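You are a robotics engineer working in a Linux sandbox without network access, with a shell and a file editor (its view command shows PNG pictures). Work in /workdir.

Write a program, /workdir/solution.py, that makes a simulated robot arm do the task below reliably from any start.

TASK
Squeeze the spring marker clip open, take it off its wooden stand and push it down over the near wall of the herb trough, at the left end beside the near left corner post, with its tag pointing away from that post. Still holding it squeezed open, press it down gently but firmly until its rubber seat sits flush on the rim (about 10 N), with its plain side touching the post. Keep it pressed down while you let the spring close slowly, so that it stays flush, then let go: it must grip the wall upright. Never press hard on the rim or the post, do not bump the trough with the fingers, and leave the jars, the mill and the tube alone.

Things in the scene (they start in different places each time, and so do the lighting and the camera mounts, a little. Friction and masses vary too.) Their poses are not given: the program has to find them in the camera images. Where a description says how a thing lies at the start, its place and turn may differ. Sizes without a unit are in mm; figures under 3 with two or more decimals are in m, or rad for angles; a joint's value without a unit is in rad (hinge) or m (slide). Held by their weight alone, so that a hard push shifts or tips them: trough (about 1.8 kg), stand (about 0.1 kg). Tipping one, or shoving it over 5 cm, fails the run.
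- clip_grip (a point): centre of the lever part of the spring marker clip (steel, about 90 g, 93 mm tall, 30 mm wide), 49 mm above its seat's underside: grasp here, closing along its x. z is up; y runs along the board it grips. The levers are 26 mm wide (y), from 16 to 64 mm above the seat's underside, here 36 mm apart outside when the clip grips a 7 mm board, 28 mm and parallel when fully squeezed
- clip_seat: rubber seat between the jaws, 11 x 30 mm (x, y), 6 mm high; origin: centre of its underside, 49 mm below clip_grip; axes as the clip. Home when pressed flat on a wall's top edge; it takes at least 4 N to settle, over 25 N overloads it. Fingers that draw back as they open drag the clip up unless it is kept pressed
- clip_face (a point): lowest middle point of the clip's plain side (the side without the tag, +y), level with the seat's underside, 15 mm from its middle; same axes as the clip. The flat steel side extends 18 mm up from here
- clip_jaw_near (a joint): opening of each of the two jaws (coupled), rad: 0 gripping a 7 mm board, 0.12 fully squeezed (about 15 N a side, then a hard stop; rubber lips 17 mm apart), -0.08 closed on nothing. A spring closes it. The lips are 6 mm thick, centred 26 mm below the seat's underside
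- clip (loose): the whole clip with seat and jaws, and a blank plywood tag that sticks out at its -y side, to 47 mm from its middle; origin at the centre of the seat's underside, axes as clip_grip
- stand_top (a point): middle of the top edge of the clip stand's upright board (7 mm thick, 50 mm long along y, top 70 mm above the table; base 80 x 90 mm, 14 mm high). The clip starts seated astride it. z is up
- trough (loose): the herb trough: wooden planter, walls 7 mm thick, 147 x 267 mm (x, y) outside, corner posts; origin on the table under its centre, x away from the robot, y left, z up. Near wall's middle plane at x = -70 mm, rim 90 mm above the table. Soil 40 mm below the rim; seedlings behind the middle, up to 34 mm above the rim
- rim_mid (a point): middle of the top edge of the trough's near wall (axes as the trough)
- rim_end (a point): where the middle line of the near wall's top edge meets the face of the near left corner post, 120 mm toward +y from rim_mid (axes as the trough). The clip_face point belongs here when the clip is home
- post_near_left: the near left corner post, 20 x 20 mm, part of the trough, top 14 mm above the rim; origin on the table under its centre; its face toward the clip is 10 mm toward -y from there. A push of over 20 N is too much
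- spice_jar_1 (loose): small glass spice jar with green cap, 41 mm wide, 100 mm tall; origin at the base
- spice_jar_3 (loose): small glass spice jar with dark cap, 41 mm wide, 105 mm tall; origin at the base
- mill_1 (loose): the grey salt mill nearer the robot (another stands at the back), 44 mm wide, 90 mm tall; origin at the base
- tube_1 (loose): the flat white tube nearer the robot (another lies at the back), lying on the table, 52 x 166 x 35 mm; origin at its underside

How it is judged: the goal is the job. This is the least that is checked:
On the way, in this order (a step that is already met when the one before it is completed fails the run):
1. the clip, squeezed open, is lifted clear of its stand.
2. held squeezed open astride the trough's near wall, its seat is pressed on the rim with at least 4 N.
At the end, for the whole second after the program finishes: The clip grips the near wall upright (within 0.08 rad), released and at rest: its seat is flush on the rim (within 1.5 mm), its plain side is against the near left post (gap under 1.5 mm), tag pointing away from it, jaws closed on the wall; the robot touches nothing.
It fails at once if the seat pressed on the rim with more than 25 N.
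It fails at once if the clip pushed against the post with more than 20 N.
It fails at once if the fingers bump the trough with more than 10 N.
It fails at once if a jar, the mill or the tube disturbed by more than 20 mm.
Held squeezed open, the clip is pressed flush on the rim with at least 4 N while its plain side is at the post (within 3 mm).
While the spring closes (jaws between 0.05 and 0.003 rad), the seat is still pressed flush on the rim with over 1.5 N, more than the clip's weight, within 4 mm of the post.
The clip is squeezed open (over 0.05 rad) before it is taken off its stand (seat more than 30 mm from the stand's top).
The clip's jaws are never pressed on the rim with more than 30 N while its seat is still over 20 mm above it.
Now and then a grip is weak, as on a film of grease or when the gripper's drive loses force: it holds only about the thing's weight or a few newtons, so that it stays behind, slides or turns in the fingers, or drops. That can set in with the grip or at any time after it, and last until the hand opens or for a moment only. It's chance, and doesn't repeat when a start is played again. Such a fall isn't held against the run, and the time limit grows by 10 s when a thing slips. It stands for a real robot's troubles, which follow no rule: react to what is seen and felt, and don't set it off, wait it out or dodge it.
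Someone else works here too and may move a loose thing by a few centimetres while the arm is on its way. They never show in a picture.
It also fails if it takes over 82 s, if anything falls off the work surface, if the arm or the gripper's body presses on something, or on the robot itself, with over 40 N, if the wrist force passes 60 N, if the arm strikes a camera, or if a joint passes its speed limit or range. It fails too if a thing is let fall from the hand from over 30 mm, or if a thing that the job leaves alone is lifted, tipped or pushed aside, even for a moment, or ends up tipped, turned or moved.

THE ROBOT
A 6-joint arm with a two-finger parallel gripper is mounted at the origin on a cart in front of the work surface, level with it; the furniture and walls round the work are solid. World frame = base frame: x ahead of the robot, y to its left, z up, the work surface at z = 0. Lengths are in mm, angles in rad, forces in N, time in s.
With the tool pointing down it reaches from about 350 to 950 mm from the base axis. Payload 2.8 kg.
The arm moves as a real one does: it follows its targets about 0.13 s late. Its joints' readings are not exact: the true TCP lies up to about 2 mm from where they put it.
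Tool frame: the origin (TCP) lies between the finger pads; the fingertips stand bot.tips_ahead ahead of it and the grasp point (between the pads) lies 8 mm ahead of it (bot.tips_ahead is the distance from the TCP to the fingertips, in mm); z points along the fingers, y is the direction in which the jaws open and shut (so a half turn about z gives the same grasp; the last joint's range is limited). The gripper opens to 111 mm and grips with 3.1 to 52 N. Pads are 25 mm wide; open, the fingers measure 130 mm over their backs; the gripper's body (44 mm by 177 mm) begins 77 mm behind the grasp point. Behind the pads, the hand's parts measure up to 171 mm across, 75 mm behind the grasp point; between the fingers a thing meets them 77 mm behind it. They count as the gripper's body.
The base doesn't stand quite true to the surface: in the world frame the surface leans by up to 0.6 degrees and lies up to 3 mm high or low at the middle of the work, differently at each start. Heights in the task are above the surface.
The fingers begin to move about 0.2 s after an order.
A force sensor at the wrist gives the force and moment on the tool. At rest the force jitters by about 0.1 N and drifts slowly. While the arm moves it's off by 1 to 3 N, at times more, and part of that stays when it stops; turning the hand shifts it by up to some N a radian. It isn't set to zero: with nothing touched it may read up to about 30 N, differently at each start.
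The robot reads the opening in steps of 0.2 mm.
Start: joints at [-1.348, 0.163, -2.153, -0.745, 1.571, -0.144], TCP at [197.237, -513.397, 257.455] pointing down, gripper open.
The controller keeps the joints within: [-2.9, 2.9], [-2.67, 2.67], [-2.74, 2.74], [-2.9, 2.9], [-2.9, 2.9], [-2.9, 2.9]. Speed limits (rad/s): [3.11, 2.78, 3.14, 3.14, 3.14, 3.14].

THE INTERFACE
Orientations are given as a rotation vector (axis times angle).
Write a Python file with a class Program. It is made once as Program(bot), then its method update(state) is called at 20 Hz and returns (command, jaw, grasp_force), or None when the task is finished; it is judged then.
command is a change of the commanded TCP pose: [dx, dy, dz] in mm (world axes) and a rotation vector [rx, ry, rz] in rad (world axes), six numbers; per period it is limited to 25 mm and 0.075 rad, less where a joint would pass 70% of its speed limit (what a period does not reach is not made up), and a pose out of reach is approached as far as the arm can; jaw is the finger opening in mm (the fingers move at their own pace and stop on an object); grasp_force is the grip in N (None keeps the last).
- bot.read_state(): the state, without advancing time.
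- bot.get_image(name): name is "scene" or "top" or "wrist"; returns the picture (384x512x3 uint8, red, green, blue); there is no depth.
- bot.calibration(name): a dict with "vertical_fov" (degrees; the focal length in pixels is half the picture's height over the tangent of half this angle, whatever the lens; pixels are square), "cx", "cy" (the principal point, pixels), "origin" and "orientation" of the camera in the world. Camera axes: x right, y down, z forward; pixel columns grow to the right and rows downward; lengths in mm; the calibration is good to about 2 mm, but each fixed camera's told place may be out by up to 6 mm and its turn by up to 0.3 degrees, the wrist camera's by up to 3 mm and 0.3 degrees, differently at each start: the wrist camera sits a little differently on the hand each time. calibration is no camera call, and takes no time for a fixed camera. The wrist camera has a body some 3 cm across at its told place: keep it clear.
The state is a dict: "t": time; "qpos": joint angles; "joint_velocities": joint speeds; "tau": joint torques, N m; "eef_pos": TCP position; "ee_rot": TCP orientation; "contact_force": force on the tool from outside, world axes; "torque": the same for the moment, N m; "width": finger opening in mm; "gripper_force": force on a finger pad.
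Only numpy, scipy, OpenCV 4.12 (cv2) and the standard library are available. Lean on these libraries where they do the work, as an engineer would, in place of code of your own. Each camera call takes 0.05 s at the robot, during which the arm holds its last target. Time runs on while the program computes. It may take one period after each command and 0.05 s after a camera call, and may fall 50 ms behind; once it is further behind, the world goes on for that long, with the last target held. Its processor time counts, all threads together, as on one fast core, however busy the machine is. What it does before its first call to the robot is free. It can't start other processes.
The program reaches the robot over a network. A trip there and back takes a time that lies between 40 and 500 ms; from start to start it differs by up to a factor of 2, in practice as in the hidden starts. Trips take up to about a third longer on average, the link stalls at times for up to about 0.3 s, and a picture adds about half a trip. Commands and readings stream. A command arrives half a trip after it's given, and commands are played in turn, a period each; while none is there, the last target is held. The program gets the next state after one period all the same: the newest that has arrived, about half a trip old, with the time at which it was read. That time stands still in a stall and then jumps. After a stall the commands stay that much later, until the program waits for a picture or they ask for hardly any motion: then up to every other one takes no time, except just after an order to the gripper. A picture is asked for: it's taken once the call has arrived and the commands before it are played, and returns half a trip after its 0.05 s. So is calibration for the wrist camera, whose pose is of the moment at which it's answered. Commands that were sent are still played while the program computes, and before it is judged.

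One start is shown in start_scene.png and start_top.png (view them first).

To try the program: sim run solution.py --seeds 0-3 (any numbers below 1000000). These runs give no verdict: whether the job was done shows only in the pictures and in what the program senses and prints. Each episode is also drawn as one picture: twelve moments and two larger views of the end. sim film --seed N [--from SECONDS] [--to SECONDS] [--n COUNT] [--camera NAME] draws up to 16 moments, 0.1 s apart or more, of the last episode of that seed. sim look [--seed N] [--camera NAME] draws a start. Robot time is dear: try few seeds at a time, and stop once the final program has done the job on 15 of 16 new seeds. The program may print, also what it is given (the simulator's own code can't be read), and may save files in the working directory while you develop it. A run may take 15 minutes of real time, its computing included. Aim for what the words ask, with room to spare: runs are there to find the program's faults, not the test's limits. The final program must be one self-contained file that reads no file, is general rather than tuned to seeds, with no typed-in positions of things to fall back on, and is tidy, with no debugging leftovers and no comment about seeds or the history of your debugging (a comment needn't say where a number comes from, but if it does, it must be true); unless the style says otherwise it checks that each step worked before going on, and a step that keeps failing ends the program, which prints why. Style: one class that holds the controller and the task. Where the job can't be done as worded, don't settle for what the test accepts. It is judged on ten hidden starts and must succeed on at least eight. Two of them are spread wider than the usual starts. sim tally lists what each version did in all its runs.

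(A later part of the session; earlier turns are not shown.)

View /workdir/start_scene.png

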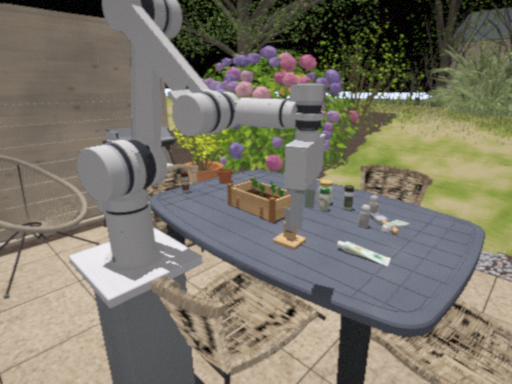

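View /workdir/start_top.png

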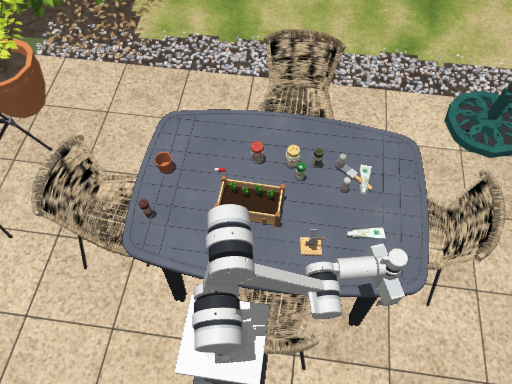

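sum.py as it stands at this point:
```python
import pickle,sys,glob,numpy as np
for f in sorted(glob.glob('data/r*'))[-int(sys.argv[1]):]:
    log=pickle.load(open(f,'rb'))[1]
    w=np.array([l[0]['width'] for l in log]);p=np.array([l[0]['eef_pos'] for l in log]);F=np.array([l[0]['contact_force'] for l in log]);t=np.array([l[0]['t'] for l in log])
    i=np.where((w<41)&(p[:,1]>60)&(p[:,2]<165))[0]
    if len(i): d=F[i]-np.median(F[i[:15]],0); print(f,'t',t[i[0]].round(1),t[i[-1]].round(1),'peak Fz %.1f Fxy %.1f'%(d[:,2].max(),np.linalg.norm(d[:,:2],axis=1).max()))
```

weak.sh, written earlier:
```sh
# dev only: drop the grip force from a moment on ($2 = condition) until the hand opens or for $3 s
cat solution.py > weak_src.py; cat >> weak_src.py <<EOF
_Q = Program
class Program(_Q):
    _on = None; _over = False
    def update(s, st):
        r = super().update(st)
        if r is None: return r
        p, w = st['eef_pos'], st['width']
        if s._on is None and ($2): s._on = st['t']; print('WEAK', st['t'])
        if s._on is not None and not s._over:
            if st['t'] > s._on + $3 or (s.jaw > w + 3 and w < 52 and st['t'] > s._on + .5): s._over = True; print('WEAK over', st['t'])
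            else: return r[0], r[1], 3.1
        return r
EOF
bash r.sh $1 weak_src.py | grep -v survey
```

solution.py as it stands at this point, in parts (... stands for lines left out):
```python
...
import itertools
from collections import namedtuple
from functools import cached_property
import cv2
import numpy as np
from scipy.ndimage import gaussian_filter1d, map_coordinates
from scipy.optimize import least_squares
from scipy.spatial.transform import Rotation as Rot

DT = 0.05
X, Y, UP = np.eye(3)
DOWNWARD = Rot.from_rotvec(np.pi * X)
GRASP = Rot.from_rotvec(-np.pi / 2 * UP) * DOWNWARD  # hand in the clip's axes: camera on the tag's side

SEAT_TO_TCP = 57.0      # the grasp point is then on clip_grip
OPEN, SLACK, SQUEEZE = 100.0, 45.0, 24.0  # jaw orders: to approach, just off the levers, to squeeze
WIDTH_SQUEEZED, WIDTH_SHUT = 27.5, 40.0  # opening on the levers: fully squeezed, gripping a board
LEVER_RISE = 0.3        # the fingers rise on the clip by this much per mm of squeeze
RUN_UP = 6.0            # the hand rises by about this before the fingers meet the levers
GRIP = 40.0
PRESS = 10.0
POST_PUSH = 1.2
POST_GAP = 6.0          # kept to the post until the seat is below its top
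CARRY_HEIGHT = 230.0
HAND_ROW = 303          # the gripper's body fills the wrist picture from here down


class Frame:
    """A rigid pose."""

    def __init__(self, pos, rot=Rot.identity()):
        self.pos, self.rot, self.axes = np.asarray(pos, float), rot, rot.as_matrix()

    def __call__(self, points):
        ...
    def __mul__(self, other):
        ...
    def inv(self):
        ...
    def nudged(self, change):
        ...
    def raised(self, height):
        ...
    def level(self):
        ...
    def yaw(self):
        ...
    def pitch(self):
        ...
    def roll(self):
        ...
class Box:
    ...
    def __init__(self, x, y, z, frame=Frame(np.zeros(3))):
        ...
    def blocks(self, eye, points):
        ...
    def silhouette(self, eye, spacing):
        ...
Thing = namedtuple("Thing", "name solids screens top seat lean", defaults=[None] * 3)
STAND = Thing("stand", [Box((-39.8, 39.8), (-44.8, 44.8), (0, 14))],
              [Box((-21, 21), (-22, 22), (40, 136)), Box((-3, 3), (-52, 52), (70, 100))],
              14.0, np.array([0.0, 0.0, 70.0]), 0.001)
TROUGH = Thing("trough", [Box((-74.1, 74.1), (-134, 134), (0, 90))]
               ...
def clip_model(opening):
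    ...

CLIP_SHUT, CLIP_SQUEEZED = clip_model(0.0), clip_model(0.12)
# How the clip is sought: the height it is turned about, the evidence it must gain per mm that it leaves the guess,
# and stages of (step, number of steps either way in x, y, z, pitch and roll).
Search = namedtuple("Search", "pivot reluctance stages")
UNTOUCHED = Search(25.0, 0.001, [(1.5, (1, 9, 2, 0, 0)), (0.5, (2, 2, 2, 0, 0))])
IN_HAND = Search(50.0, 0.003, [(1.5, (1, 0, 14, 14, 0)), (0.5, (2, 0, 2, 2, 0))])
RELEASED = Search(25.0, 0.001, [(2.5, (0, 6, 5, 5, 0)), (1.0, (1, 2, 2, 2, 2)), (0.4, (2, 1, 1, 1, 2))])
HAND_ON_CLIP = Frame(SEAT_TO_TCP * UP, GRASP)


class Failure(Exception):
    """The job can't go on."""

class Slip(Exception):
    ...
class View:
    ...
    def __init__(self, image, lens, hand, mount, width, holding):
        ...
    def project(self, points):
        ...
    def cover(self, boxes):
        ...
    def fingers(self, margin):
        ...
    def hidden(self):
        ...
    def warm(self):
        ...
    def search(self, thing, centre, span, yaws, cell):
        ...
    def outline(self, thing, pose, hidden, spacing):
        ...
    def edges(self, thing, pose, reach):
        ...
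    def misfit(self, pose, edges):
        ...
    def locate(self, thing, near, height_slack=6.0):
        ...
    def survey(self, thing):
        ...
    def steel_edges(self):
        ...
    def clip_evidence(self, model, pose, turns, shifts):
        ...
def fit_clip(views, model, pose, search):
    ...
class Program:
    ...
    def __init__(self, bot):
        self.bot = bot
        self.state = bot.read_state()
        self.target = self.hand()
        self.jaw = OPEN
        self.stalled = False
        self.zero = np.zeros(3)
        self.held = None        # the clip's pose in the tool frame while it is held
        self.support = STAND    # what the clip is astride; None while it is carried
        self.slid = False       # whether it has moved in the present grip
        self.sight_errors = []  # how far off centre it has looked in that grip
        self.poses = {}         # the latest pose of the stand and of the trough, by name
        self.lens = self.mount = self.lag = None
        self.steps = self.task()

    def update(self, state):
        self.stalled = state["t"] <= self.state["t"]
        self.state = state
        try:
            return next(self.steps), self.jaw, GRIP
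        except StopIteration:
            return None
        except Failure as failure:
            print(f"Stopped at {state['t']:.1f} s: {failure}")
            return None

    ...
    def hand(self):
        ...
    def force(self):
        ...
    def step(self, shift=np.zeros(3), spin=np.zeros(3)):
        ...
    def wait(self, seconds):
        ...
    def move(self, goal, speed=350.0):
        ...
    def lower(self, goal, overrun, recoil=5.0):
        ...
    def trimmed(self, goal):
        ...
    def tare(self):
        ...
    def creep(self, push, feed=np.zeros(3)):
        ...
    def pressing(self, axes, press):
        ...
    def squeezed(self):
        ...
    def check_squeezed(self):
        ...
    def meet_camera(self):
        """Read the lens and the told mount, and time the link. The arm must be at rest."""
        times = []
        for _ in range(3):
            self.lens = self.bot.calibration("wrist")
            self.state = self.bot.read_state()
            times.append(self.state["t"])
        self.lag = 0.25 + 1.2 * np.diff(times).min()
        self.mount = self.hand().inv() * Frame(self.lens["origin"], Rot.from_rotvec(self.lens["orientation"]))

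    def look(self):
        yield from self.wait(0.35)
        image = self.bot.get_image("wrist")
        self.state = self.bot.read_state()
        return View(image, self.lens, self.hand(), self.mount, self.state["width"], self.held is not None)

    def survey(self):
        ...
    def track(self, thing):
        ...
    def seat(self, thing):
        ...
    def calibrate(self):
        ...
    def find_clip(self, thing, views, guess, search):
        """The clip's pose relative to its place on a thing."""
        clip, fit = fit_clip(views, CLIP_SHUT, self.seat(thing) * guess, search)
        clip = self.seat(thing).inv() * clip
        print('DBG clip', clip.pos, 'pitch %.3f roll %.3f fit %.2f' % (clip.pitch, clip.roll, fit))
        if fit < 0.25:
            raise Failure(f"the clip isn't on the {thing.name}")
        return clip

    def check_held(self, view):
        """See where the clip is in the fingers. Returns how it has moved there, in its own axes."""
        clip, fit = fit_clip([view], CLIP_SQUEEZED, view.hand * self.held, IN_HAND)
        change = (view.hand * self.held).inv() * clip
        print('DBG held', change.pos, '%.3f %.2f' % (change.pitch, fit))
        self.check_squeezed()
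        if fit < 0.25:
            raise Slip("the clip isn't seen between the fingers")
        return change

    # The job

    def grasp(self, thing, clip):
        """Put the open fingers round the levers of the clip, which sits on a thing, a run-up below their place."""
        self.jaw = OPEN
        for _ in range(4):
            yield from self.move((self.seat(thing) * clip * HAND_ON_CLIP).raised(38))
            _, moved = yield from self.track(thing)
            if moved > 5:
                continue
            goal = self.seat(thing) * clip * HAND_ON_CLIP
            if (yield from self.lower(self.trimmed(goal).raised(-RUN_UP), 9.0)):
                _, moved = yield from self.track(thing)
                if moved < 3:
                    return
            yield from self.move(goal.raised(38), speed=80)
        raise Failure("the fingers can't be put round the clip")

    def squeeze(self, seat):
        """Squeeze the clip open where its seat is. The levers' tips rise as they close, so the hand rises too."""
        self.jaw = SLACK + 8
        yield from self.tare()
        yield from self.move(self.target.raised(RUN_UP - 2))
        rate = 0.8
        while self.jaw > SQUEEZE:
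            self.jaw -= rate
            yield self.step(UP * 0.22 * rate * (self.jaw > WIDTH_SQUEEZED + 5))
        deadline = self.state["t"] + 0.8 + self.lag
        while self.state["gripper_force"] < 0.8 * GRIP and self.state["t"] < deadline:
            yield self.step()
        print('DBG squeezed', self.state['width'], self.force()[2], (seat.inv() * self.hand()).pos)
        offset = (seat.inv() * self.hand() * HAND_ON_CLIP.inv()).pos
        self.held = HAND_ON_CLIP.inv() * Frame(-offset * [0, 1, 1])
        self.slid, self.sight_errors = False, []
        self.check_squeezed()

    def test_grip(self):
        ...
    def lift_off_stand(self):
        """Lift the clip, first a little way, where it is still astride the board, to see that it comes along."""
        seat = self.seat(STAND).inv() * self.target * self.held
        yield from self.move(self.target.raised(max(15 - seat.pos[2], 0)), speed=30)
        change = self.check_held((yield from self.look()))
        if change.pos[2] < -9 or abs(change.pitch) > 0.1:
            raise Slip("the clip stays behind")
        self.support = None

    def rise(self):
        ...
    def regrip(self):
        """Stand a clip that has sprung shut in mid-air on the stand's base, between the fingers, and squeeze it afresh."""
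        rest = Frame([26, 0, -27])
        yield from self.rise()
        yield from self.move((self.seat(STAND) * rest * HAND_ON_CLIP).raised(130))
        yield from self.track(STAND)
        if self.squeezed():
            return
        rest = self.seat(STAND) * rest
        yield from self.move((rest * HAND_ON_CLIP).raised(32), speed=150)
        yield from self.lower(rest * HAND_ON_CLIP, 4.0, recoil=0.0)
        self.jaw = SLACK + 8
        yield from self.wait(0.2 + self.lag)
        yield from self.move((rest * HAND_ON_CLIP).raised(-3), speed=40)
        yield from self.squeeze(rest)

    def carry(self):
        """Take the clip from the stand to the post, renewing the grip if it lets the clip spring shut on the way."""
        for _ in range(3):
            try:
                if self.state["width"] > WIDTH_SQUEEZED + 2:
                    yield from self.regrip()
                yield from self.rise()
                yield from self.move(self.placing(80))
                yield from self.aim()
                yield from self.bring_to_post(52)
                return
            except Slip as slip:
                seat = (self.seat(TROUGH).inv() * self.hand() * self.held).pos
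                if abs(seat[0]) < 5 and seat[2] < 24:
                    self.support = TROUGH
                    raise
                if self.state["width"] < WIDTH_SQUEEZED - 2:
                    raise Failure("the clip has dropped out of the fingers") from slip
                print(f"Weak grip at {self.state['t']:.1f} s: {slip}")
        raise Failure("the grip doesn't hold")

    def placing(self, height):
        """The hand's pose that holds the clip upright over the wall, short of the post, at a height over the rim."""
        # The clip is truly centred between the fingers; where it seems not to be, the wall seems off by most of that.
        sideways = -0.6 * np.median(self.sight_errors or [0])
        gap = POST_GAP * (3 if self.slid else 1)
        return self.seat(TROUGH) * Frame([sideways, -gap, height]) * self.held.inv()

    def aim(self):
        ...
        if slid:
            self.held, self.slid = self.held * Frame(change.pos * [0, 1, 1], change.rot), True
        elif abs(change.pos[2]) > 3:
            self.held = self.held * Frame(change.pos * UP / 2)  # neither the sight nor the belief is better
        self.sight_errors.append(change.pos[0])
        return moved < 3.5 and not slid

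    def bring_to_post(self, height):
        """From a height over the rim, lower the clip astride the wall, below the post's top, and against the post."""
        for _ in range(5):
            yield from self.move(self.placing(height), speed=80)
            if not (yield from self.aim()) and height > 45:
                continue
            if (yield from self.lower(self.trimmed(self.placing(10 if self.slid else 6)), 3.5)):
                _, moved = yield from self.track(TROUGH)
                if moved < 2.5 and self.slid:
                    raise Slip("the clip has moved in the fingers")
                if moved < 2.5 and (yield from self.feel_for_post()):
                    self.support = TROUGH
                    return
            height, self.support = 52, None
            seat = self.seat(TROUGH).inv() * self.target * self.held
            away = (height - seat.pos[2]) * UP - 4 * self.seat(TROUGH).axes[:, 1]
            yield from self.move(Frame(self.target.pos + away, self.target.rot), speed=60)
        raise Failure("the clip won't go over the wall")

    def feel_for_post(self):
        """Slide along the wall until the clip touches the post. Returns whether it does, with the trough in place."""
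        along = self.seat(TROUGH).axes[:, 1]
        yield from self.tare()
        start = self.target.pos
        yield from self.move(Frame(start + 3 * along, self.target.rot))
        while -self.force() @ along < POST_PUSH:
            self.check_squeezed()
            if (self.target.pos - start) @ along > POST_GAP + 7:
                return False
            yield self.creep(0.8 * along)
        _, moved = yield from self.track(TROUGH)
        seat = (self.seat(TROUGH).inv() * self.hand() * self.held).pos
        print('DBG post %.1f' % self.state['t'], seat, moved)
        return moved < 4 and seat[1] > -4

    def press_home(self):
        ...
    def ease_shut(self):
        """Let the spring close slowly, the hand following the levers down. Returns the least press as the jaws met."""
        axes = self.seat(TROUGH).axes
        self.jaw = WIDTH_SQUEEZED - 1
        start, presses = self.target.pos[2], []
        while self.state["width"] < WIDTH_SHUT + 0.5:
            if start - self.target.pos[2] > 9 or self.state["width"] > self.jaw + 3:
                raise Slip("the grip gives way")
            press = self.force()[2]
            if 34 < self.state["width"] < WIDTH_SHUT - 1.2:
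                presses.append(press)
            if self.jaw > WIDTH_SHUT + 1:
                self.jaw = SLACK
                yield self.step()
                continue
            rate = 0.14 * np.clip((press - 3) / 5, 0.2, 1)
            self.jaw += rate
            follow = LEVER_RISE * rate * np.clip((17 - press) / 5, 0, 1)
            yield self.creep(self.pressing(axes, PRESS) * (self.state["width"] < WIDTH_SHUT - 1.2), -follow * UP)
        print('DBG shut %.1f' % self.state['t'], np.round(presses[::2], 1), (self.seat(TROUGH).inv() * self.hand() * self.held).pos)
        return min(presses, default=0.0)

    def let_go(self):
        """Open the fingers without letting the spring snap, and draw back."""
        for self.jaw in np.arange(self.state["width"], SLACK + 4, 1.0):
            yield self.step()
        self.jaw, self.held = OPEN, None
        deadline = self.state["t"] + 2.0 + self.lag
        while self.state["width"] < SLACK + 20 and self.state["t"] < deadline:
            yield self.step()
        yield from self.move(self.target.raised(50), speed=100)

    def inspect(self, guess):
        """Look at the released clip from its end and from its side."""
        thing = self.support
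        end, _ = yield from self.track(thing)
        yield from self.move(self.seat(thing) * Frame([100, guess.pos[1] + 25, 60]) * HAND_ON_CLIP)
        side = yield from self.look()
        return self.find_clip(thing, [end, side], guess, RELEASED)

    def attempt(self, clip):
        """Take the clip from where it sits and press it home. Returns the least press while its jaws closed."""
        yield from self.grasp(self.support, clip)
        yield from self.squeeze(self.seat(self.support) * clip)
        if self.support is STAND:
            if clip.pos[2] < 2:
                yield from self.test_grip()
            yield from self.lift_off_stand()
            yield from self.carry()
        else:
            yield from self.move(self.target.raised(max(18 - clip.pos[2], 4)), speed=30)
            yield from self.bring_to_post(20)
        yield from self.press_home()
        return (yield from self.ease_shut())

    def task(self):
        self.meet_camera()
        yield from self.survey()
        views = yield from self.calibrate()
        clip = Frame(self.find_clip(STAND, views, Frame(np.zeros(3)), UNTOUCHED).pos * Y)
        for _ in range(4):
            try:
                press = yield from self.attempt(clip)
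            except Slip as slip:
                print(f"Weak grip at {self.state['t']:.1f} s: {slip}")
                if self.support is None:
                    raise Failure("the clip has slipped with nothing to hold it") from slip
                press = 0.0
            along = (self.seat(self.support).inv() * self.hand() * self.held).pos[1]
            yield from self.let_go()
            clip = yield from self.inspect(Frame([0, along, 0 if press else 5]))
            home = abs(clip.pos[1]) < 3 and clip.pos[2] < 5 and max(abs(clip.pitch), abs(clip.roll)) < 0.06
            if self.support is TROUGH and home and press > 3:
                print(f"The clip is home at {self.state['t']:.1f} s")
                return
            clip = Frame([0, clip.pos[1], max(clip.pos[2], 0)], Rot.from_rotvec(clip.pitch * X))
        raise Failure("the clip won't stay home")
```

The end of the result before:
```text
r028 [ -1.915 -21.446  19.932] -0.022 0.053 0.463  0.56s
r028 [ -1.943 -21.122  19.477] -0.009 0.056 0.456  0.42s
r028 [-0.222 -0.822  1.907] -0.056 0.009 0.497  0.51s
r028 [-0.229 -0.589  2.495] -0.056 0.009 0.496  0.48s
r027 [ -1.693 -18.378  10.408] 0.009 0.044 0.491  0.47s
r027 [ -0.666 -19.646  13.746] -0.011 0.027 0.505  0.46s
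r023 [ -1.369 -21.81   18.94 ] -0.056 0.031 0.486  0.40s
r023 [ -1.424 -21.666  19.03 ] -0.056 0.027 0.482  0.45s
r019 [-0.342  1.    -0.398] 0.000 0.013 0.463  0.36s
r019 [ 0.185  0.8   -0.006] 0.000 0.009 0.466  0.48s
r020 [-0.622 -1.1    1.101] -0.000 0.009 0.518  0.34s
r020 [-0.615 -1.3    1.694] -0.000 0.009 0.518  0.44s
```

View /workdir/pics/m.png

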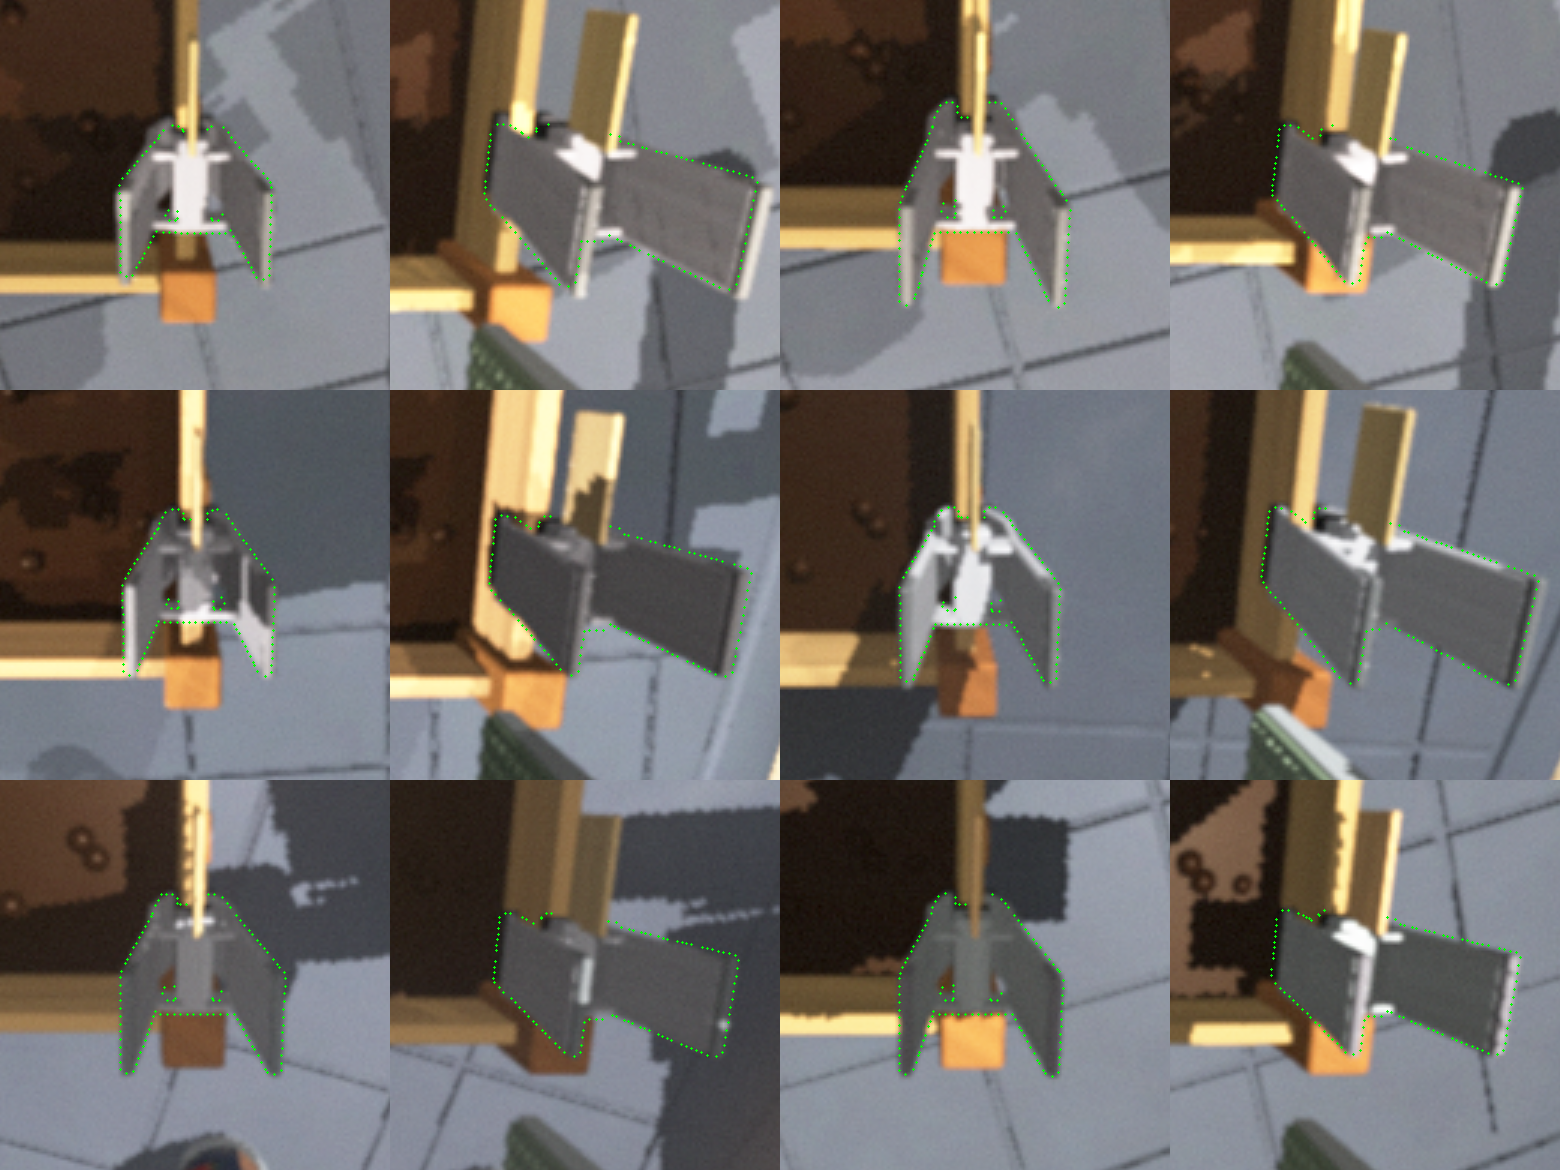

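```bash
cd /workdir; cp solution.py dbg_old.py; python3 - <<'E'
import re
s=open('solution.py').read()
def between(a,b,new):
    global s
    i=s.index(a); j=s.index(b,i) if b else len(s); s=s[:i]+new+s[j:]
def rep(a,b):
    global s
    assert a in s,a
    s=s.replace(a,b)
s=re.sub(r"^ *print\('DBG.*\n","",s,flags=re.M)
between("SEAT_TO_TCP = ","class Frame",'''SEAT_TO_TCP = 57.0      # puts the grasp point on clip_grip
WIDE = 100.0            # jaw order for coming down over the clip
NARROW = 66.0           # jaw order at the height of the jars, posts and seedlings
SLACK = 53.0            # jaw order that just frees the levers, even of a clip shut on nothing
SQUEEZE = 24.0          # jaw order that squeezes the clip fully
WIDTH_SQUEEZED = 27.5   # opening on the fully squeezed levers
WIDTH_SHUT = 40.0       # opening on the levers' tips when the clip grips a board
RUN_UP = 6.0            # the hand rises by about this before the closing fingers meet the levers
GRIP = 40.0
PRESS = 10.0
POST_PUSH = 1.2
POST_GAP = 6.0          # kept to the post until the seat is below its top
CLEAR = 52.0            # height of the seat over the rim at which the jaws clear the posts
CARRY_HEIGHT = 230.0
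HAND_ROW = 303          # the gripper's body fills the wrist picture from about here down


''')
rep("RELEASED = Search(25.0, 0.001, [(2.5, (0, 6, 5, 5, 0)), (1.0, (1, 2, 2, 2, 2)), (0.4, (2, 1, 1, 1, 2))])",
"RELEASED = Search(25.0, 0.001, [(2.5, (0, 5, 4, 5, 1)), (1.2, (1, 2, 2, 2, 2)), (0.8, (1, 2, 2, 2, 2)),\n                                (0.4, (1, 1, 1, 1, 1))])")
rep("self.jaw = SLACK + 8","self.jaw = SLACK")
rep("        self.jaw = OPEN\n        self.stalled","        self.jaw = WIDE\n        self.stalled")
rep("""        self.state = self.bot.read_state()
        return View(image, self.lens, self.hand(),""","""        self.state = self.bot.read_state()
        miss = self.target.inv() * self.hand()
        if np.linalg.norm(miss.pos) > 6 or miss.rot.magnitude() > 0.03:  # what the arm couldn't reach isn't made up
            self.target = self.hand()
        return View(image, self.lens, self.hand(),""")
between("    def check_held","    # The job",'''    def check_held(self, view):
        """See where the clip is in the fingers. Returns how it has moved there, in its own axes."""
        self.check_squeezed()
        clip, fit = fit_clip([view], CLIP_SQUEEZED, view.hand * self.held, IN_HAND)
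        if fit < 0.2:
            raise Slip("the clip isn't seen between the fingers")
        return (view.hand * self.held).inv() * clip

    def held_on(self, thing):
        """Where the held clip's seat is, from the clip's place on a thing."""
        return (self.seat(thing).inv() * self.hand() * self.held).pos

''')
rep("if fit < 0.25:\n            raise Failure","if fit < 0.2:\n            raise Failure")
between("    def grasp","    def squeeze(",'''    def grasp(self, thing, clip):
        """Put the open fingers round the levers of the clip, which sits on a thing, a run-up below their place."""
        def goal():
            return self.seat(thing) * clip * HAND_ON_CLIP

        self.jaw = WIDE
        for _ in range(4):
            yield from self.move(goal().raised(38))
            _, moved = yield from self.track(thing)
            if moved > 5:
                continue
            if (yield from self.lower(goal().raised(12), 9.0)):
                _, moved = yield from self.track(thing)
                if moved < 4:
                    self.jaw = NARROW
                    yield from self.wait(0.3)
                    yield from self.move(self.trimmed(goal()).raised(-RUN_UP), speed=50)
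                    return
            yield from self.move(self.target.raised(26), speed=80)
        raise Failure("the fingers can't be put round the clip")

''')
rep("""        seat = self.seat(STAND).inv() * self.target * self.held
        yield from self.move(self.target.raised(max(15 - seat.pos[2], 0)), speed=30)""","""        yield from self.move(self.target.raised(max(15 - self.held_on(STAND)[2], 0)), speed=30)""")
between("    def carry","    def placing",'''    def carry(self):
        """Take the squeezed clip to the post, renewing the grip if it lets the clip spring shut on the way."""
        for _ in range(3):
            try:
                if self.support is None:
                    if not self.squeezed():
                        yield from self.regrip()
                    yield from self.rise()
                    yield from self.move(self.placing(80))
                    yield from self.aim()
                yield from self.bring_to_post()
                return
            except Slip as slip:
                across, _, height = self.held_on(TROUGH)
                self.support = TROUGH if abs(across) < 5 and height < 27 else None
                if self.support is TROUGH:
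                    raise
                if self.state["width"] < WIDTH_SQUEEZED - 2:
                    raise Failure("the clip has dropped out of the fingers") from slip
                self.report(f"weak grip, {slip}")
        raise Failure("the grip doesn't hold")

''')
between("    def bring_to_post","    def feel_for_post",'''    def bring_to_post(self):
        """Lower the clip astride the wall until its seat is below the post's top, and bring it against the post."""
        for _ in range(5):
            astride = self.support is TROUGH
            yield from self.move(self.placing(20 if astride else CLEAR), speed=80)
            if not (yield from self.aim()) and not astride:
                continue
            if (yield from self.lower(self.trimmed(self.placing(14 if self.slid else 6)), 3.5)):
                _, moved = yield from self.track(TROUGH)
                if moved < 2.5 and self.slid:  # its pose in the fingers is unsure: set it on the rim and grasp anew
                    yield from self.lower(self.placing(-12), 1.6, recoil=1.5)
                    raise Slip("the clip has moved in the fingers")
                if moved < 2.5 and (yield from self.feel_for_post()):
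                    self.support = TROUGH
                    return
            self.support = None
            away = (CLEAR - self.held_on(TROUGH)[2]) * UP - 4 * self.seat(TROUGH).axes[:, 1]
            yield from self.move(Frame(self.hand().pos + away, self.target.rot), speed=60)
        raise Failure("the clip won't go over the wall")

''')
rep("""        seat = (self.seat(TROUGH).inv() * self.hand() * self.held).pos
        return moved < 4 and seat[1] > -4""","""        return moved < 4 and self.held_on(TROUGH)[1] > -4""")
rep("""            if self.jaw > WIDTH_SHUT + 1:
                self.jaw = SLACK
""","""            if self.jaw > WIDTH_SHUT + 1:
                self.jaw = WIDTH_SHUT + 5
""")
rep("follow = LEVER_RISE * rate *","follow = 0.3 * rate *")
between("    def let_go","    def inspect",'''    def let_go(self):
        """Open the fingers without letting the spring snap, and draw back."""
        for jaw in np.arange(self.state["width"], SLACK, 1.0):
            self.jaw = jaw
            yield self.step()
        self.jaw, self.held = NARROW, None
        deadline = self.state["t"] + 2.0 + self.lag
        while self.state["width"] < NARROW - 4:
            if self.state["t"] > deadline:
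                raise Failure("the fingers don't open")
            yield self.step()
        yield from self.move(self.target.raised(50), speed=100)

''')
between("    def attempt",None,'''    def attempt(self, clip):
        """Take the clip from where it sits and press it home. Returns the least press while its jaws closed."""
        yield from self.grasp(self.support, clip)
        yield from self.squeeze(self.seat(self.support) * clip)
        if self.support is STAND:
            if clip.pos[2] < 2:
                yield from self.test_grip()
            yield from self.lift_off_stand()
        else:
            yield from self.move(self.target.raised(max(18 - clip.pos[2], 4)), speed=30)
        yield from self.carry()
        yield from self.press_home()
        return (yield from self.ease_shut())

    def task(self):
        self.meet_camera()
        yield from self.survey()
        views = yield from self.calibrate()
        clip = Frame(self.find_clip(STAND, views, Frame(np.zeros(3)), UNTOUCHED).pos * Y)
        for _ in range(4):
            try:
                press = yield from self.attempt(clip)
            except Slip as slip:
                self.report(f"weak grip, {slip}")
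                press = 0.0
            along = self.held_on(self.support)[1]
            yield from self.let_go()
            clip = yield from self.inspect(Frame([0, along, 0] if press else [0, along, 5]))
            _, along, height = clip.pos
            self.report(f"clip on the {self.support.name}, {along:+.1f} mm along and {height:+.1f} mm above its place, "
                        f"pitch {clip.pitch:+.3f}, roll {clip.roll:+.3f}, closed under {press:.1f} N or more")
            upright = max(abs(clip.pitch), abs(clip.roll)) < 0.06
            if self.support is TROUGH and upright and abs(along) < 3 and height < 5 and press > 3:
                self.report("the clip is home")
                return
            clip = Frame([0, along, max(height, 0)], Rot.from_rotvec(clip.pitch * X))
        raise Failure("the clip won't stay home")
''')
rep("""            print(f"Stopped at {state['t']:.1f} s: {failure}")
            return None
""","""            self.report(f"stopped, {failure}")
            return None

    def report(self, text):
        print(f"{self.state['t']:.1f} s: {text}")
""")
open('solution.py','w').write(s)
E
sed -n '/^class Program/,$p' solution.py; awk 'length>120' solution.py
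```

```bash
cd /workdir; bash weak.sh 25 "w < 30 and p[2] > 215 and p[1] > -100" 0.6;  bash weak.sh 27 "w < 30 and p[2] > 215 and p[1] > -100" 99; python3 sum.py 2
```

```text
class Program:
    """The controller and the task. Motions are generators that yield one command per period."""

    def __init__(self, bot):
        self.bot = bot
        self.state = bot.read_state()
        self.target = self.hand()
        self.jaw = WIDE
        self.stalled = False
        self.zero = np.zeros(3)
        self.held = None        # the clip's pose in the tool frame while it is held
        self.support = STAND    # what the clip is astride; None while it is carried
        self.slid = False       # whether it has moved in the present grip
        self.sight_errors = []  # how far off centre it has looked in that grip
        self.poses = {}         # the latest pose of the stand and of the trough, by name
        self.lens = self.mount = self.lag = None
        self.steps = self.task()

    def update(self, state):
        self.stalled = state["t"] <= self.state["t"]
        self.state = state
        try:
            return next(self.steps), self.jaw, GRIP
        except StopIteration:
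            return None
        except Failure as failure:
            self.report(f"stopped, {failure}")
            return None

    def report(self, text):
        print(f"{self.state['t']:.1f} s: {text}")

    # Motion and touch

    def hand(self):
        return Frame(self.state["eef_pos"], Rot.from_rotvec(self.state["ee_rot"]))

    def force(self):
        return self.state["contact_force"] - self.zero

    def step(self, shift=np.zeros(3), spin=np.zeros(3)):
        self.target = Frame(self.target.pos + shift, Rot.from_rotvec(spin) * self.target.rot)
        return np.r_[shift, spin]

    def wait(self, seconds):
        for _ in range(int(np.ceil(seconds / DT))):
            yield self.step()

    def move(self, goal, speed=350.0):
        """Move smoothly to a hand pose."""
        shift, spin = goal.pos - self.target.pos, (goal.rot * self.target.rot.inv()).as_rotvec()
        length = np.linalg.norm(shift)
        seconds = max(1.5 * length / speed, 1.5 * np.linalg.norm(spin) / 1.3, np.sqrt(length / 200), 0.2)
        u = np.linspace(0, 1, int(np.ceil(seconds / DT)) + 1)
        for share in np.diff(3 * u ** 2 - 2 * u ** 3):
            yield self.step(share * shift, share * spin)

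    def lower(self, goal, overrun, recoil=5.0):
        """Move down to a hand pose, at most overrun past anything that is felt. Returns False if it recoils from that."""
        yield from self.tare()
        squeezed = self.squeezed()
        shift, spin = goal.pos - self.target.pos, (goal.rot * self.target.rot.inv()).as_rotvec()
        count = int(np.linalg.norm(shift) * self.lag / overrun / DT) + 1
        for share in [1 / count] * count + [0] * int(self.lag / DT):
            while self.stalled:
                yield self.step()
            if squeezed:
                self.check_squeezed()
            if np.linalg.norm(self.force()) > 4:
                yield self.step(recoil * UP)
                return False
            yield self.step(share * shift, share * spin)
        return True

    def trimmed(self, goal):
        """The goal, offset by what joint friction now leaves between the resting hand and its target."""
        return Frame(goal.pos + np.clip(self.target.pos - self.hand().pos, -1.5, 1.5), goal.rot)

    def tare(self):
        readings = []
        for _ in range(4):
            readings.append(self.state["contact_force"])
            yield self.step()
        self.zero = np.mean(readings, axis=0)

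    def creep(self, push, feed=np.zeros(3)):
        """One period of feeling ahead. Push is the distance that may be travelled before its effect is felt."""
        return self.step(feed + push * DT / self.lag * (not self.stalled))

    def pressing(self, axes, press):
        """The push that keeps the clip lightly against the post and brings the press on its seat up to a force.

        A joint that is reversed sticks and then jumps, so the hand draws back only from a real excess.
        """
        _, post, seat = self.force() @ axes * [1, -1, 1]
        along = 0.25 * (np.clip(post, POST_PUSH, 8) - post)
        down = 0.09 * (np.clip(seat, press, 19) - seat)
        return axes @ [0, np.clip(along, -0.8, 0.3), -np.clip(down, -0.9, 0.9)]

    def squeezed(self):
        return abs(self.state["width"] - WIDTH_SQUEEZED) < 2.0

    def check_squeezed(self):
        if not self.squeezed():
            raise Slip(f"the opening is {self.state['width']:.1f} mm")

    # Sight

    def meet_camera(self):
        """Read the lens and the told mount, and time the link. The arm must be at rest."""
        times = []
        for _ in range(3):
            self.lens = self.bot.calibration("wrist")
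            self.state = self.bot.read_state()
            times.append(self.state["t"])
        self.lag = 0.25 + 1.2 * np.diff(times).min()
        self.mount = self.hand().inv() * Frame(self.lens["origin"], Rot.from_rotvec(self.lens["orientation"]))

    def look(self):
        yield from self.wait(0.35)
        image = self.bot.get_image("wrist")
        self.state = self.bot.read_state()
        miss = self.target.inv() * self.hand()
        if np.linalg.norm(miss.pos) > 6 or miss.rot.magnitude() > 0.03:  # what the arm couldn't reach isn't made up
            self.target = self.hand()
        return View(image, self.lens, self.hand(), self.mount, self.state["width"], self.held is not None)

    def survey(self):
        """Find the stand and the trough anywhere on the table, from high above it."""
        for side in (0, 1, -1):
            overlook = Frame([400, 150 * side - 40, 510], Rot.from_rotvec(-0.19 * Y) * DOWNWARD)
            yield from self.move(overlook, speed=450)
            view = yield from self.look()
            for thing in (STAND, TROUGH):
                if thing.name not in self.poses:
                    pose, fit = view.survey(thing)
                    if fit > 0.55:
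                        self.poses[thing.name] = pose
            if len(self.poses) == 2:
                return
        raise Failure("the stand or the trough can't be found")

    def track(self, thing):
        """Look at a thing again. Returns the view and how far the clip's place on it is from where it was thought."""
        before = self.seat(thing)
        for _ in range(3):
            view = yield from self.look()
            pose, fit = view.locate(thing, self.poses[thing.name])
            if fit > 0.55:
                self.poses[thing.name] = pose
                after = self.seat(thing)
                return view, np.linalg.norm((after.pos - before.pos)[:2]) + 50 * (after.rot * before.rot.inv()).magnitude()
            if self.target.pos[2] < CARRY_HEIGHT:
                yield from self.move(self.target.raised(30), speed=80)
        raise Failure(f"the {thing.name} is out of sight")

    def seat(self, thing):
        """The clip's upright pose on a thing: the middle of the stand's board, or home on the trough."""
        return (self.poses[thing.name] * Frame(thing.seat)).level()

    def calibrate(self):
        """Correct the camera's place on the hand from two views of the stand, a quarter turn apart."""
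        for _ in range(3):
            above = self.seat(STAND).raised(130)
            yield from self.move(above * Frame(np.zeros(3), DOWNWARD))
            across, _ = yield from self.track(STAND)
            first = self.poses[STAND.name]
            yield from self.move(above * Frame(np.zeros(3), GRASP))
            along, _ = yield from self.track(STAND)
            apart = (self.poses[STAND.name].pos - first.pos)[:2]
            if np.linalg.norm(apart) < 9:
                shift = np.linalg.solve((across.hand.axes - along.hand.axes)[:2, :2], apart)
                self.mount = Frame(self.mount.pos + [*shift, 0], self.mount.rot)
                for view in (across, along):
                    view.camera = view.hand * self.mount
                self.poses[STAND.name] = Frame(first.pos + across.hand.axes[:, :2] @ shift, first.rot)
                return [across, along]
        raise Failure("the stand doesn't keep still")

    def find_clip(self, thing, views, guess, search):
        """The clip's pose relative to its place on a thing."""
        clip, fit = fit_clip(views, CLIP_SHUT, self.seat(thing) * guess, search)
        clip = self.seat(thing).inv() * clip
        if fit < 0.2:
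            raise Failure(f"the clip isn't on the {thing.name}")
        return clip

    def check_held(self, view):
        """See where the clip is in the fingers. Returns how it has moved there, in its own axes."""
        self.check_squeezed()
        clip, fit = fit_clip([view], CLIP_SQUEEZED, view.hand * self.held, IN_HAND)
        if fit < 0.2:
            raise Slip("the clip isn't seen between the fingers")
        return (view.hand * self.held).inv() * clip

    def held_on(self, thing):
        """Where the held clip's seat is, from the clip's place on a thing."""
        return (self.seat(thing).inv() * self.hand() * self.held).pos

    # The job

    def grasp(self, thing, clip):
        """Put the open fingers round the levers of the clip, which sits on a thing, a run-up below their place."""
        def goal():
            return self.seat(thing) * clip * HAND_ON_CLIP

        self.jaw = WIDE
        for _ in range(4):
            yield from self.move(goal().raised(38))
            _, moved = yield from self.track(thing)
            if moved > 5:
                continue
            if (yield from self.lower(goal().raised(12), 9.0)):
                _, moved = yield from self.track(thing)
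                if moved < 4:
                    self.jaw = NARROW
                    yield from self.wait(0.3)
                    yield from self.move(self.trimmed(goal()).raised(-RUN_UP), speed=50)
                    return
            yield from self.move(self.target.raised(26), speed=80)
        raise Failure("the fingers can't be put round the clip")

    def squeeze(self, seat):
        """Squeeze the clip open where its seat is. The levers' tips rise as they close, so the hand rises too."""
        self.jaw = SLACK
        yield from self.tare()
        yield from self.move(self.target.raised(RUN_UP - 2))
        rate = 0.8
        while self.jaw > SQUEEZE:
            self.jaw -= rate
            yield self.step(UP * 0.22 * rate * (self.jaw > WIDTH_SQUEEZED + 5))
        deadline = self.state["t"] + 0.8 + self.lag
        while self.state["gripper_force"] < 0.8 * GRIP and self.state["t"] < deadline:
            yield self.step()
        offset = (seat.inv() * self.hand() * HAND_ON_CLIP.inv()).pos
        self.held = HAND_ON_CLIP.inv() * Frame(-offset * [0, 1, 1])
        self.slid, self.sight_errors = False, []
        self.check_squeezed()

    def test_grip(self):
        """Feel that the grip bears a firm press, with the clip's seat still on the stand."""
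        start = self.target.pos[2]
        while self.force()[2] < 7:
            if start - self.target.pos[2] > 7:
                raise Slip("the fingers slide on the levers")
            yield self.creep(-UP)

    def lift_off_stand(self):
        """Lift the clip, first a little way, where it is still astride the board, to see that it comes along."""
        yield from self.move(self.target.raised(max(15 - self.held_on(STAND)[2], 0)), speed=30)
        change = self.check_held((yield from self.look()))
        if change.pos[2] < -9 or abs(change.pitch) > 0.1:
            raise Slip("the clip stays behind")
        self.support = None

    def rise(self):
        yield from self.move(Frame([*self.target.pos[:2], CARRY_HEIGHT], self.target.rot), speed=150)

    def regrip(self):
        """Stand a clip that has sprung shut in mid-air on the stand's base, between the fingers, and squeeze it afresh."""
        rest = Frame([26, 0, -27])
        yield from self.rise()
        yield from self.move((self.seat(STAND) * rest * HAND_ON_CLIP).raised(130))
        yield from self.track(STAND)
        if self.squeezed():
            return
        rest = self.seat(STAND) * rest
        yield from self.move((rest * HAND_ON_CLIP).raised(32), speed=150)
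        yield from self.lower(rest * HAND_ON_CLIP, 4.0, recoil=0.0)
        self.jaw = SLACK
        yield from self.wait(0.2 + self.lag)
        yield from self.move((rest * HAND_ON_CLIP).raised(-3), speed=40)
        yield from self.squeeze(rest)

    def carry(self):
        """Take the squeezed clip to the post, renewing the grip if it lets the clip spring shut on the way."""
        for _ in range(3):
            try:
                if self.support is None:
                    if not self.squeezed():
                        yield from self.regrip()
                    yield from self.rise()
                    yield from self.move(self.placing(80))
                    yield from self.aim()
                yield from self.bring_to_post()
                return
            except Slip as slip:
                across, _, height = self.held_on(TROUGH)
                self.support = TROUGH if abs(across) < 5 and height < 27 else None
                if self.support is TROUGH:
                    raise
                if self.state["width"] < WIDTH_SQUEEZED - 2:
                    raise Failure("the clip has dropped out of the fingers") from slip
                self.report(f"weak grip, {slip}")
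        raise Failure("the grip doesn't hold")

    def placing(self, height):
        """The hand's pose that holds the clip upright over the wall, short of the post, at a height over the rim."""
        # The clip is truly centred between the fingers; where it seems not to be, the wall seems off by most of that.
        sideways = -0.6 * np.median(self.sight_errors or [0])
        gap = POST_GAP * (3 if self.slid else 1)
        return self.seat(TROUGH) * Frame([sideways, -gap, height]) * self.held.inv()

    def aim(self):
        """Look at the trough and at the clip in the fingers. Returns whether both are where they were thought."""
        view, moved = yield from self.track(TROUGH)
        change = self.check_held(view)
        slid = abs(change.pos[2]) > 8 or abs(change.pitch) > 0.09
        if slid:
            self.held, self.slid = self.held * Frame(change.pos * [0, 1, 1], change.rot), True
        elif abs(change.pos[2]) > 3:
            self.held = self.held * Frame(change.pos * UP / 2)  # neither the sight nor the belief is better
        self.sight_errors.append(change.pos[0])
        return moved < 3.5 and not slid

    def bring_to_post(self):
        """Lower the clip astride the wall until its seat is below the post's top, and bring it against the post."""
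        for _ in range(5):
            astride = self.support is TROUGH
            yield from self.move(self.placing(20 if astride else CLEAR), speed=80)
            if not (yield from self.aim()) and not astride:
                continue
            if (yield from self.lower(self.trimmed(self.placing(14 if self.slid else 6)), 3.5)):
                _, moved = yield from self.track(TROUGH)
                if moved < 2.5 and self.slid:  # its pose in the fingers is unsure: set it on the rim and grasp anew
                    yield from self.lower(self.placing(-12), 1.6, recoil=1.5)
                    raise Slip("the clip has moved in the fingers")
                if moved < 2.5 and (yield from self.feel_for_post()):
                    self.support = TROUGH
                    return
            self.support = None
            away = (CLEAR - self.held_on(TROUGH)[2]) * UP - 4 * self.seat(TROUGH).axes[:, 1]
            yield from self.move(Frame(self.hand().pos + away, self.target.rot), speed=60)
        raise Failure("the clip won't go over the wall")

    def feel_for_post(self):
        """Slide along the wall until the clip touches the post. Returns whether it does, with the trough in place."""
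        along = self.seat(TROUGH).axes[:, 1]
        yield from self.tare()
        start = self.target.pos
        yield from self.move(Frame(start + 3 * along, self.target.rot))
        while -self.force() @ along < POST_PUSH:
            self.check_squeezed()
            if (self.target.pos - start) @ along > POST_GAP + 7:
                return False
            yield self.creep(0.8 * along)
        _, moved = yield from self.track(TROUGH)
        return moved < 4 and self.held_on(TROUGH)[1] > -4

    def press_home(self):
        """Slide the clip down the post until its seat is pressed on the rim."""
        axes, start = self.seat(TROUGH).axes, self.target.pos[2]
        yield from self.move(self.target.raised(-2))
        firm = 0.0
        while firm < 0.4:
            self.check_squeezed()
            if start - self.target.pos[2] > 15:
                raise Slip("the fingers slide on the levers")
            firm = firm + DT if self.force()[2] > PRESS - 1.5 else 0.0
            yield self.creep(self.pressing(axes, PRESS + 1))

    def ease_shut(self):
        """Let the spring close slowly, the hand following the levers down. Returns the least press as the jaws met."""
        axes = self.seat(TROUGH).axes
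        self.jaw = WIDTH_SQUEEZED - 1
        start, presses = self.target.pos[2], []
        while self.state["width"] < WIDTH_SHUT + 0.5:
            if start - self.target.pos[2] > 9 or self.state["width"] > self.jaw + 3:
                raise Slip("the grip gives way")
            press = self.force()[2]
            if 34 < self.state["width"] < WIDTH_SHUT - 1.2:
                presses.append(press)
            if self.jaw > WIDTH_SHUT + 1:
                self.jaw = WIDTH_SHUT + 5
                yield self.step()
                continue
            rate = 0.14 * np.clip((press - 3) / 5, 0.2, 1)
            self.jaw += rate
            follow = 0.3 * rate * np.clip((17 - press) / 5, 0, 1)
            yield self.creep(self.pressing(axes, PRESS) * (self.state["width"] < WIDTH_SHUT - 1.2), -follow * UP)
        return min(presses, default=0.0)

    def let_go(self):
        """Open the fingers without letting the spring snap, and draw back."""
        for jaw in np.arange(self.state["width"], SLACK, 1.0):
            self.jaw = jaw
            yield self.step()
        self.jaw, self.held = NARROW, None
        deadline = self.state["t"] + 2.0 + self.lag
        while self.state["width"] < NARROW - 4:
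            if self.state["t"] > deadline:
                raise Failure("the fingers don't open")
            yield self.step()
        yield from self.move(self.target.raised(50), speed=100)

    def inspect(self, guess):
        """Look at the released clip from its end and from its side."""
        thing = self.support
        end, _ = yield from self.track(thing)
        yield from self.move(self.seat(thing) * Frame([100, guess.pos[1] + 25, 60]) * HAND_ON_CLIP)
        side = yield from self.look()
        return self.find_clip(thing, [end, side], guess, RELEASED)

    def attempt(self, clip):
        """Take the clip from where it sits and press it home. Returns the least press while its jaws closed."""
        yield from self.grasp(self.support, clip)
        yield from self.squeeze(self.seat(self.support) * clip)
        if self.support is STAND:
            if clip.pos[2] < 2:
                yield from self.test_grip()
            yield from self.lift_off_stand()
        else:
            yield from self.move(self.target.raised(max(18 - clip.pos[2], 4)), speed=30)
        yield from self.carry()
        yield from self.press_home()
        return (yield from self.ease_shut())

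    def task(self):
        self.meet_camera()
        yield from self.survey()
        views = yield from self.calibrate()
        clip = Frame(self.find_clip(STAND, views, Frame(np.zeros(3)), UNTOUCHED).pos * Y)
        for _ in range(4):
            try:
                press = yield from self.attempt(clip)
            except Slip as slip:
                self.report(f"weak grip, {slip}")
                press = 0.0
            along = self.held_on(self.support)[1]
            yield from self.let_go()
            clip = yield from self.inspect(Frame([0, along, 0] if press else [0, along, 5]))
            _, along, height = clip.pos
            self.report(f"clip on the {self.support.name}, {along:+.1f} mm along and {height:+.1f} mm above its place, "
                        f"pitch {clip.pitch:+.3f}, roll {clip.roll:+.3f}, closed under {press:.1f} N or more")
            upright = max(abs(clip.pitch), abs(clip.roll)) < 0.06
            if self.support is TROUGH and upright and abs(along) < 3 and height < 5 and press > 3:
                self.report("the clip is home")
                return
            clip = Frame([0, along, max(height, 0)], Rot.from_rotvec(clip.pitch * X))
        raise Failure("the clip won't stay home")
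        seen &= np.diff(np.floor(np.cumsum(scale / np.percentile(scale, 75))), prepend=0) > 0  # thin foreshortened edges
        """Move down to a hand pose, at most overrun past anything that is felt. Returns False if it recoils from that."""
                return view, np.linalg.norm((after.pos - before.pos)[:2]) + 50 * (after.rot * before.rot.inv()).magnitude()
        """Stand a clip that has sprung shut in mid-air on the stand's base, between the fingers, and squeeze it afresh."""
```

```text
seed 25: ran (57.32 s, 1.59 s of it while the program computed)
 peaks : {'wrist_N': 24.17, 'joint_speed': 0.4}
 printed:
 WEAK 18.0917
 WEAK over 18.7
 29.0 s: weak grip, the clip has moved in the fingers
 33.3 s: clip on the trough, -20.3 mm along and +2.9 mm above its place, pitch -0.027, roll +0.018, closed under 0.0 N or more
 55.8 s: clip on the trough, -0.4 mm along and +1.2 mm above its place, pitch +0.000, roll +0.009, closed under 10.8 N or more
 55.8 s: the clip is home
 data/r030_36703.pkl
1 run
seed 27: ran (53.6 s, 1.41 s of it while the program computed)
 peaks : {'wrist_N': 33.6, 'joint_speed': 0.4}; upsets: ['trough was moved 32 mm at 16.6 s']
 printed:
 WEAK 16.275
 18.0 s: weak grip, the opening is 47.0 mm
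 WEAK over 23.7333
 52.1 s: clip on the trough, -1.4 mm along and +2.5 mm above its place, pitch +0.018, roll +0.009, closed under 10.2 N or more
 52.1 s: the clip is home
 data/r031_15260.pkl
1 run
data/r030_36703.pkl t 39.3 52.2 peak Fz 17.6 Fxy 8.9
data/r031_15260.pkl t 40.2 48.8 peak Fz 15.1 Fxy 4.8
```

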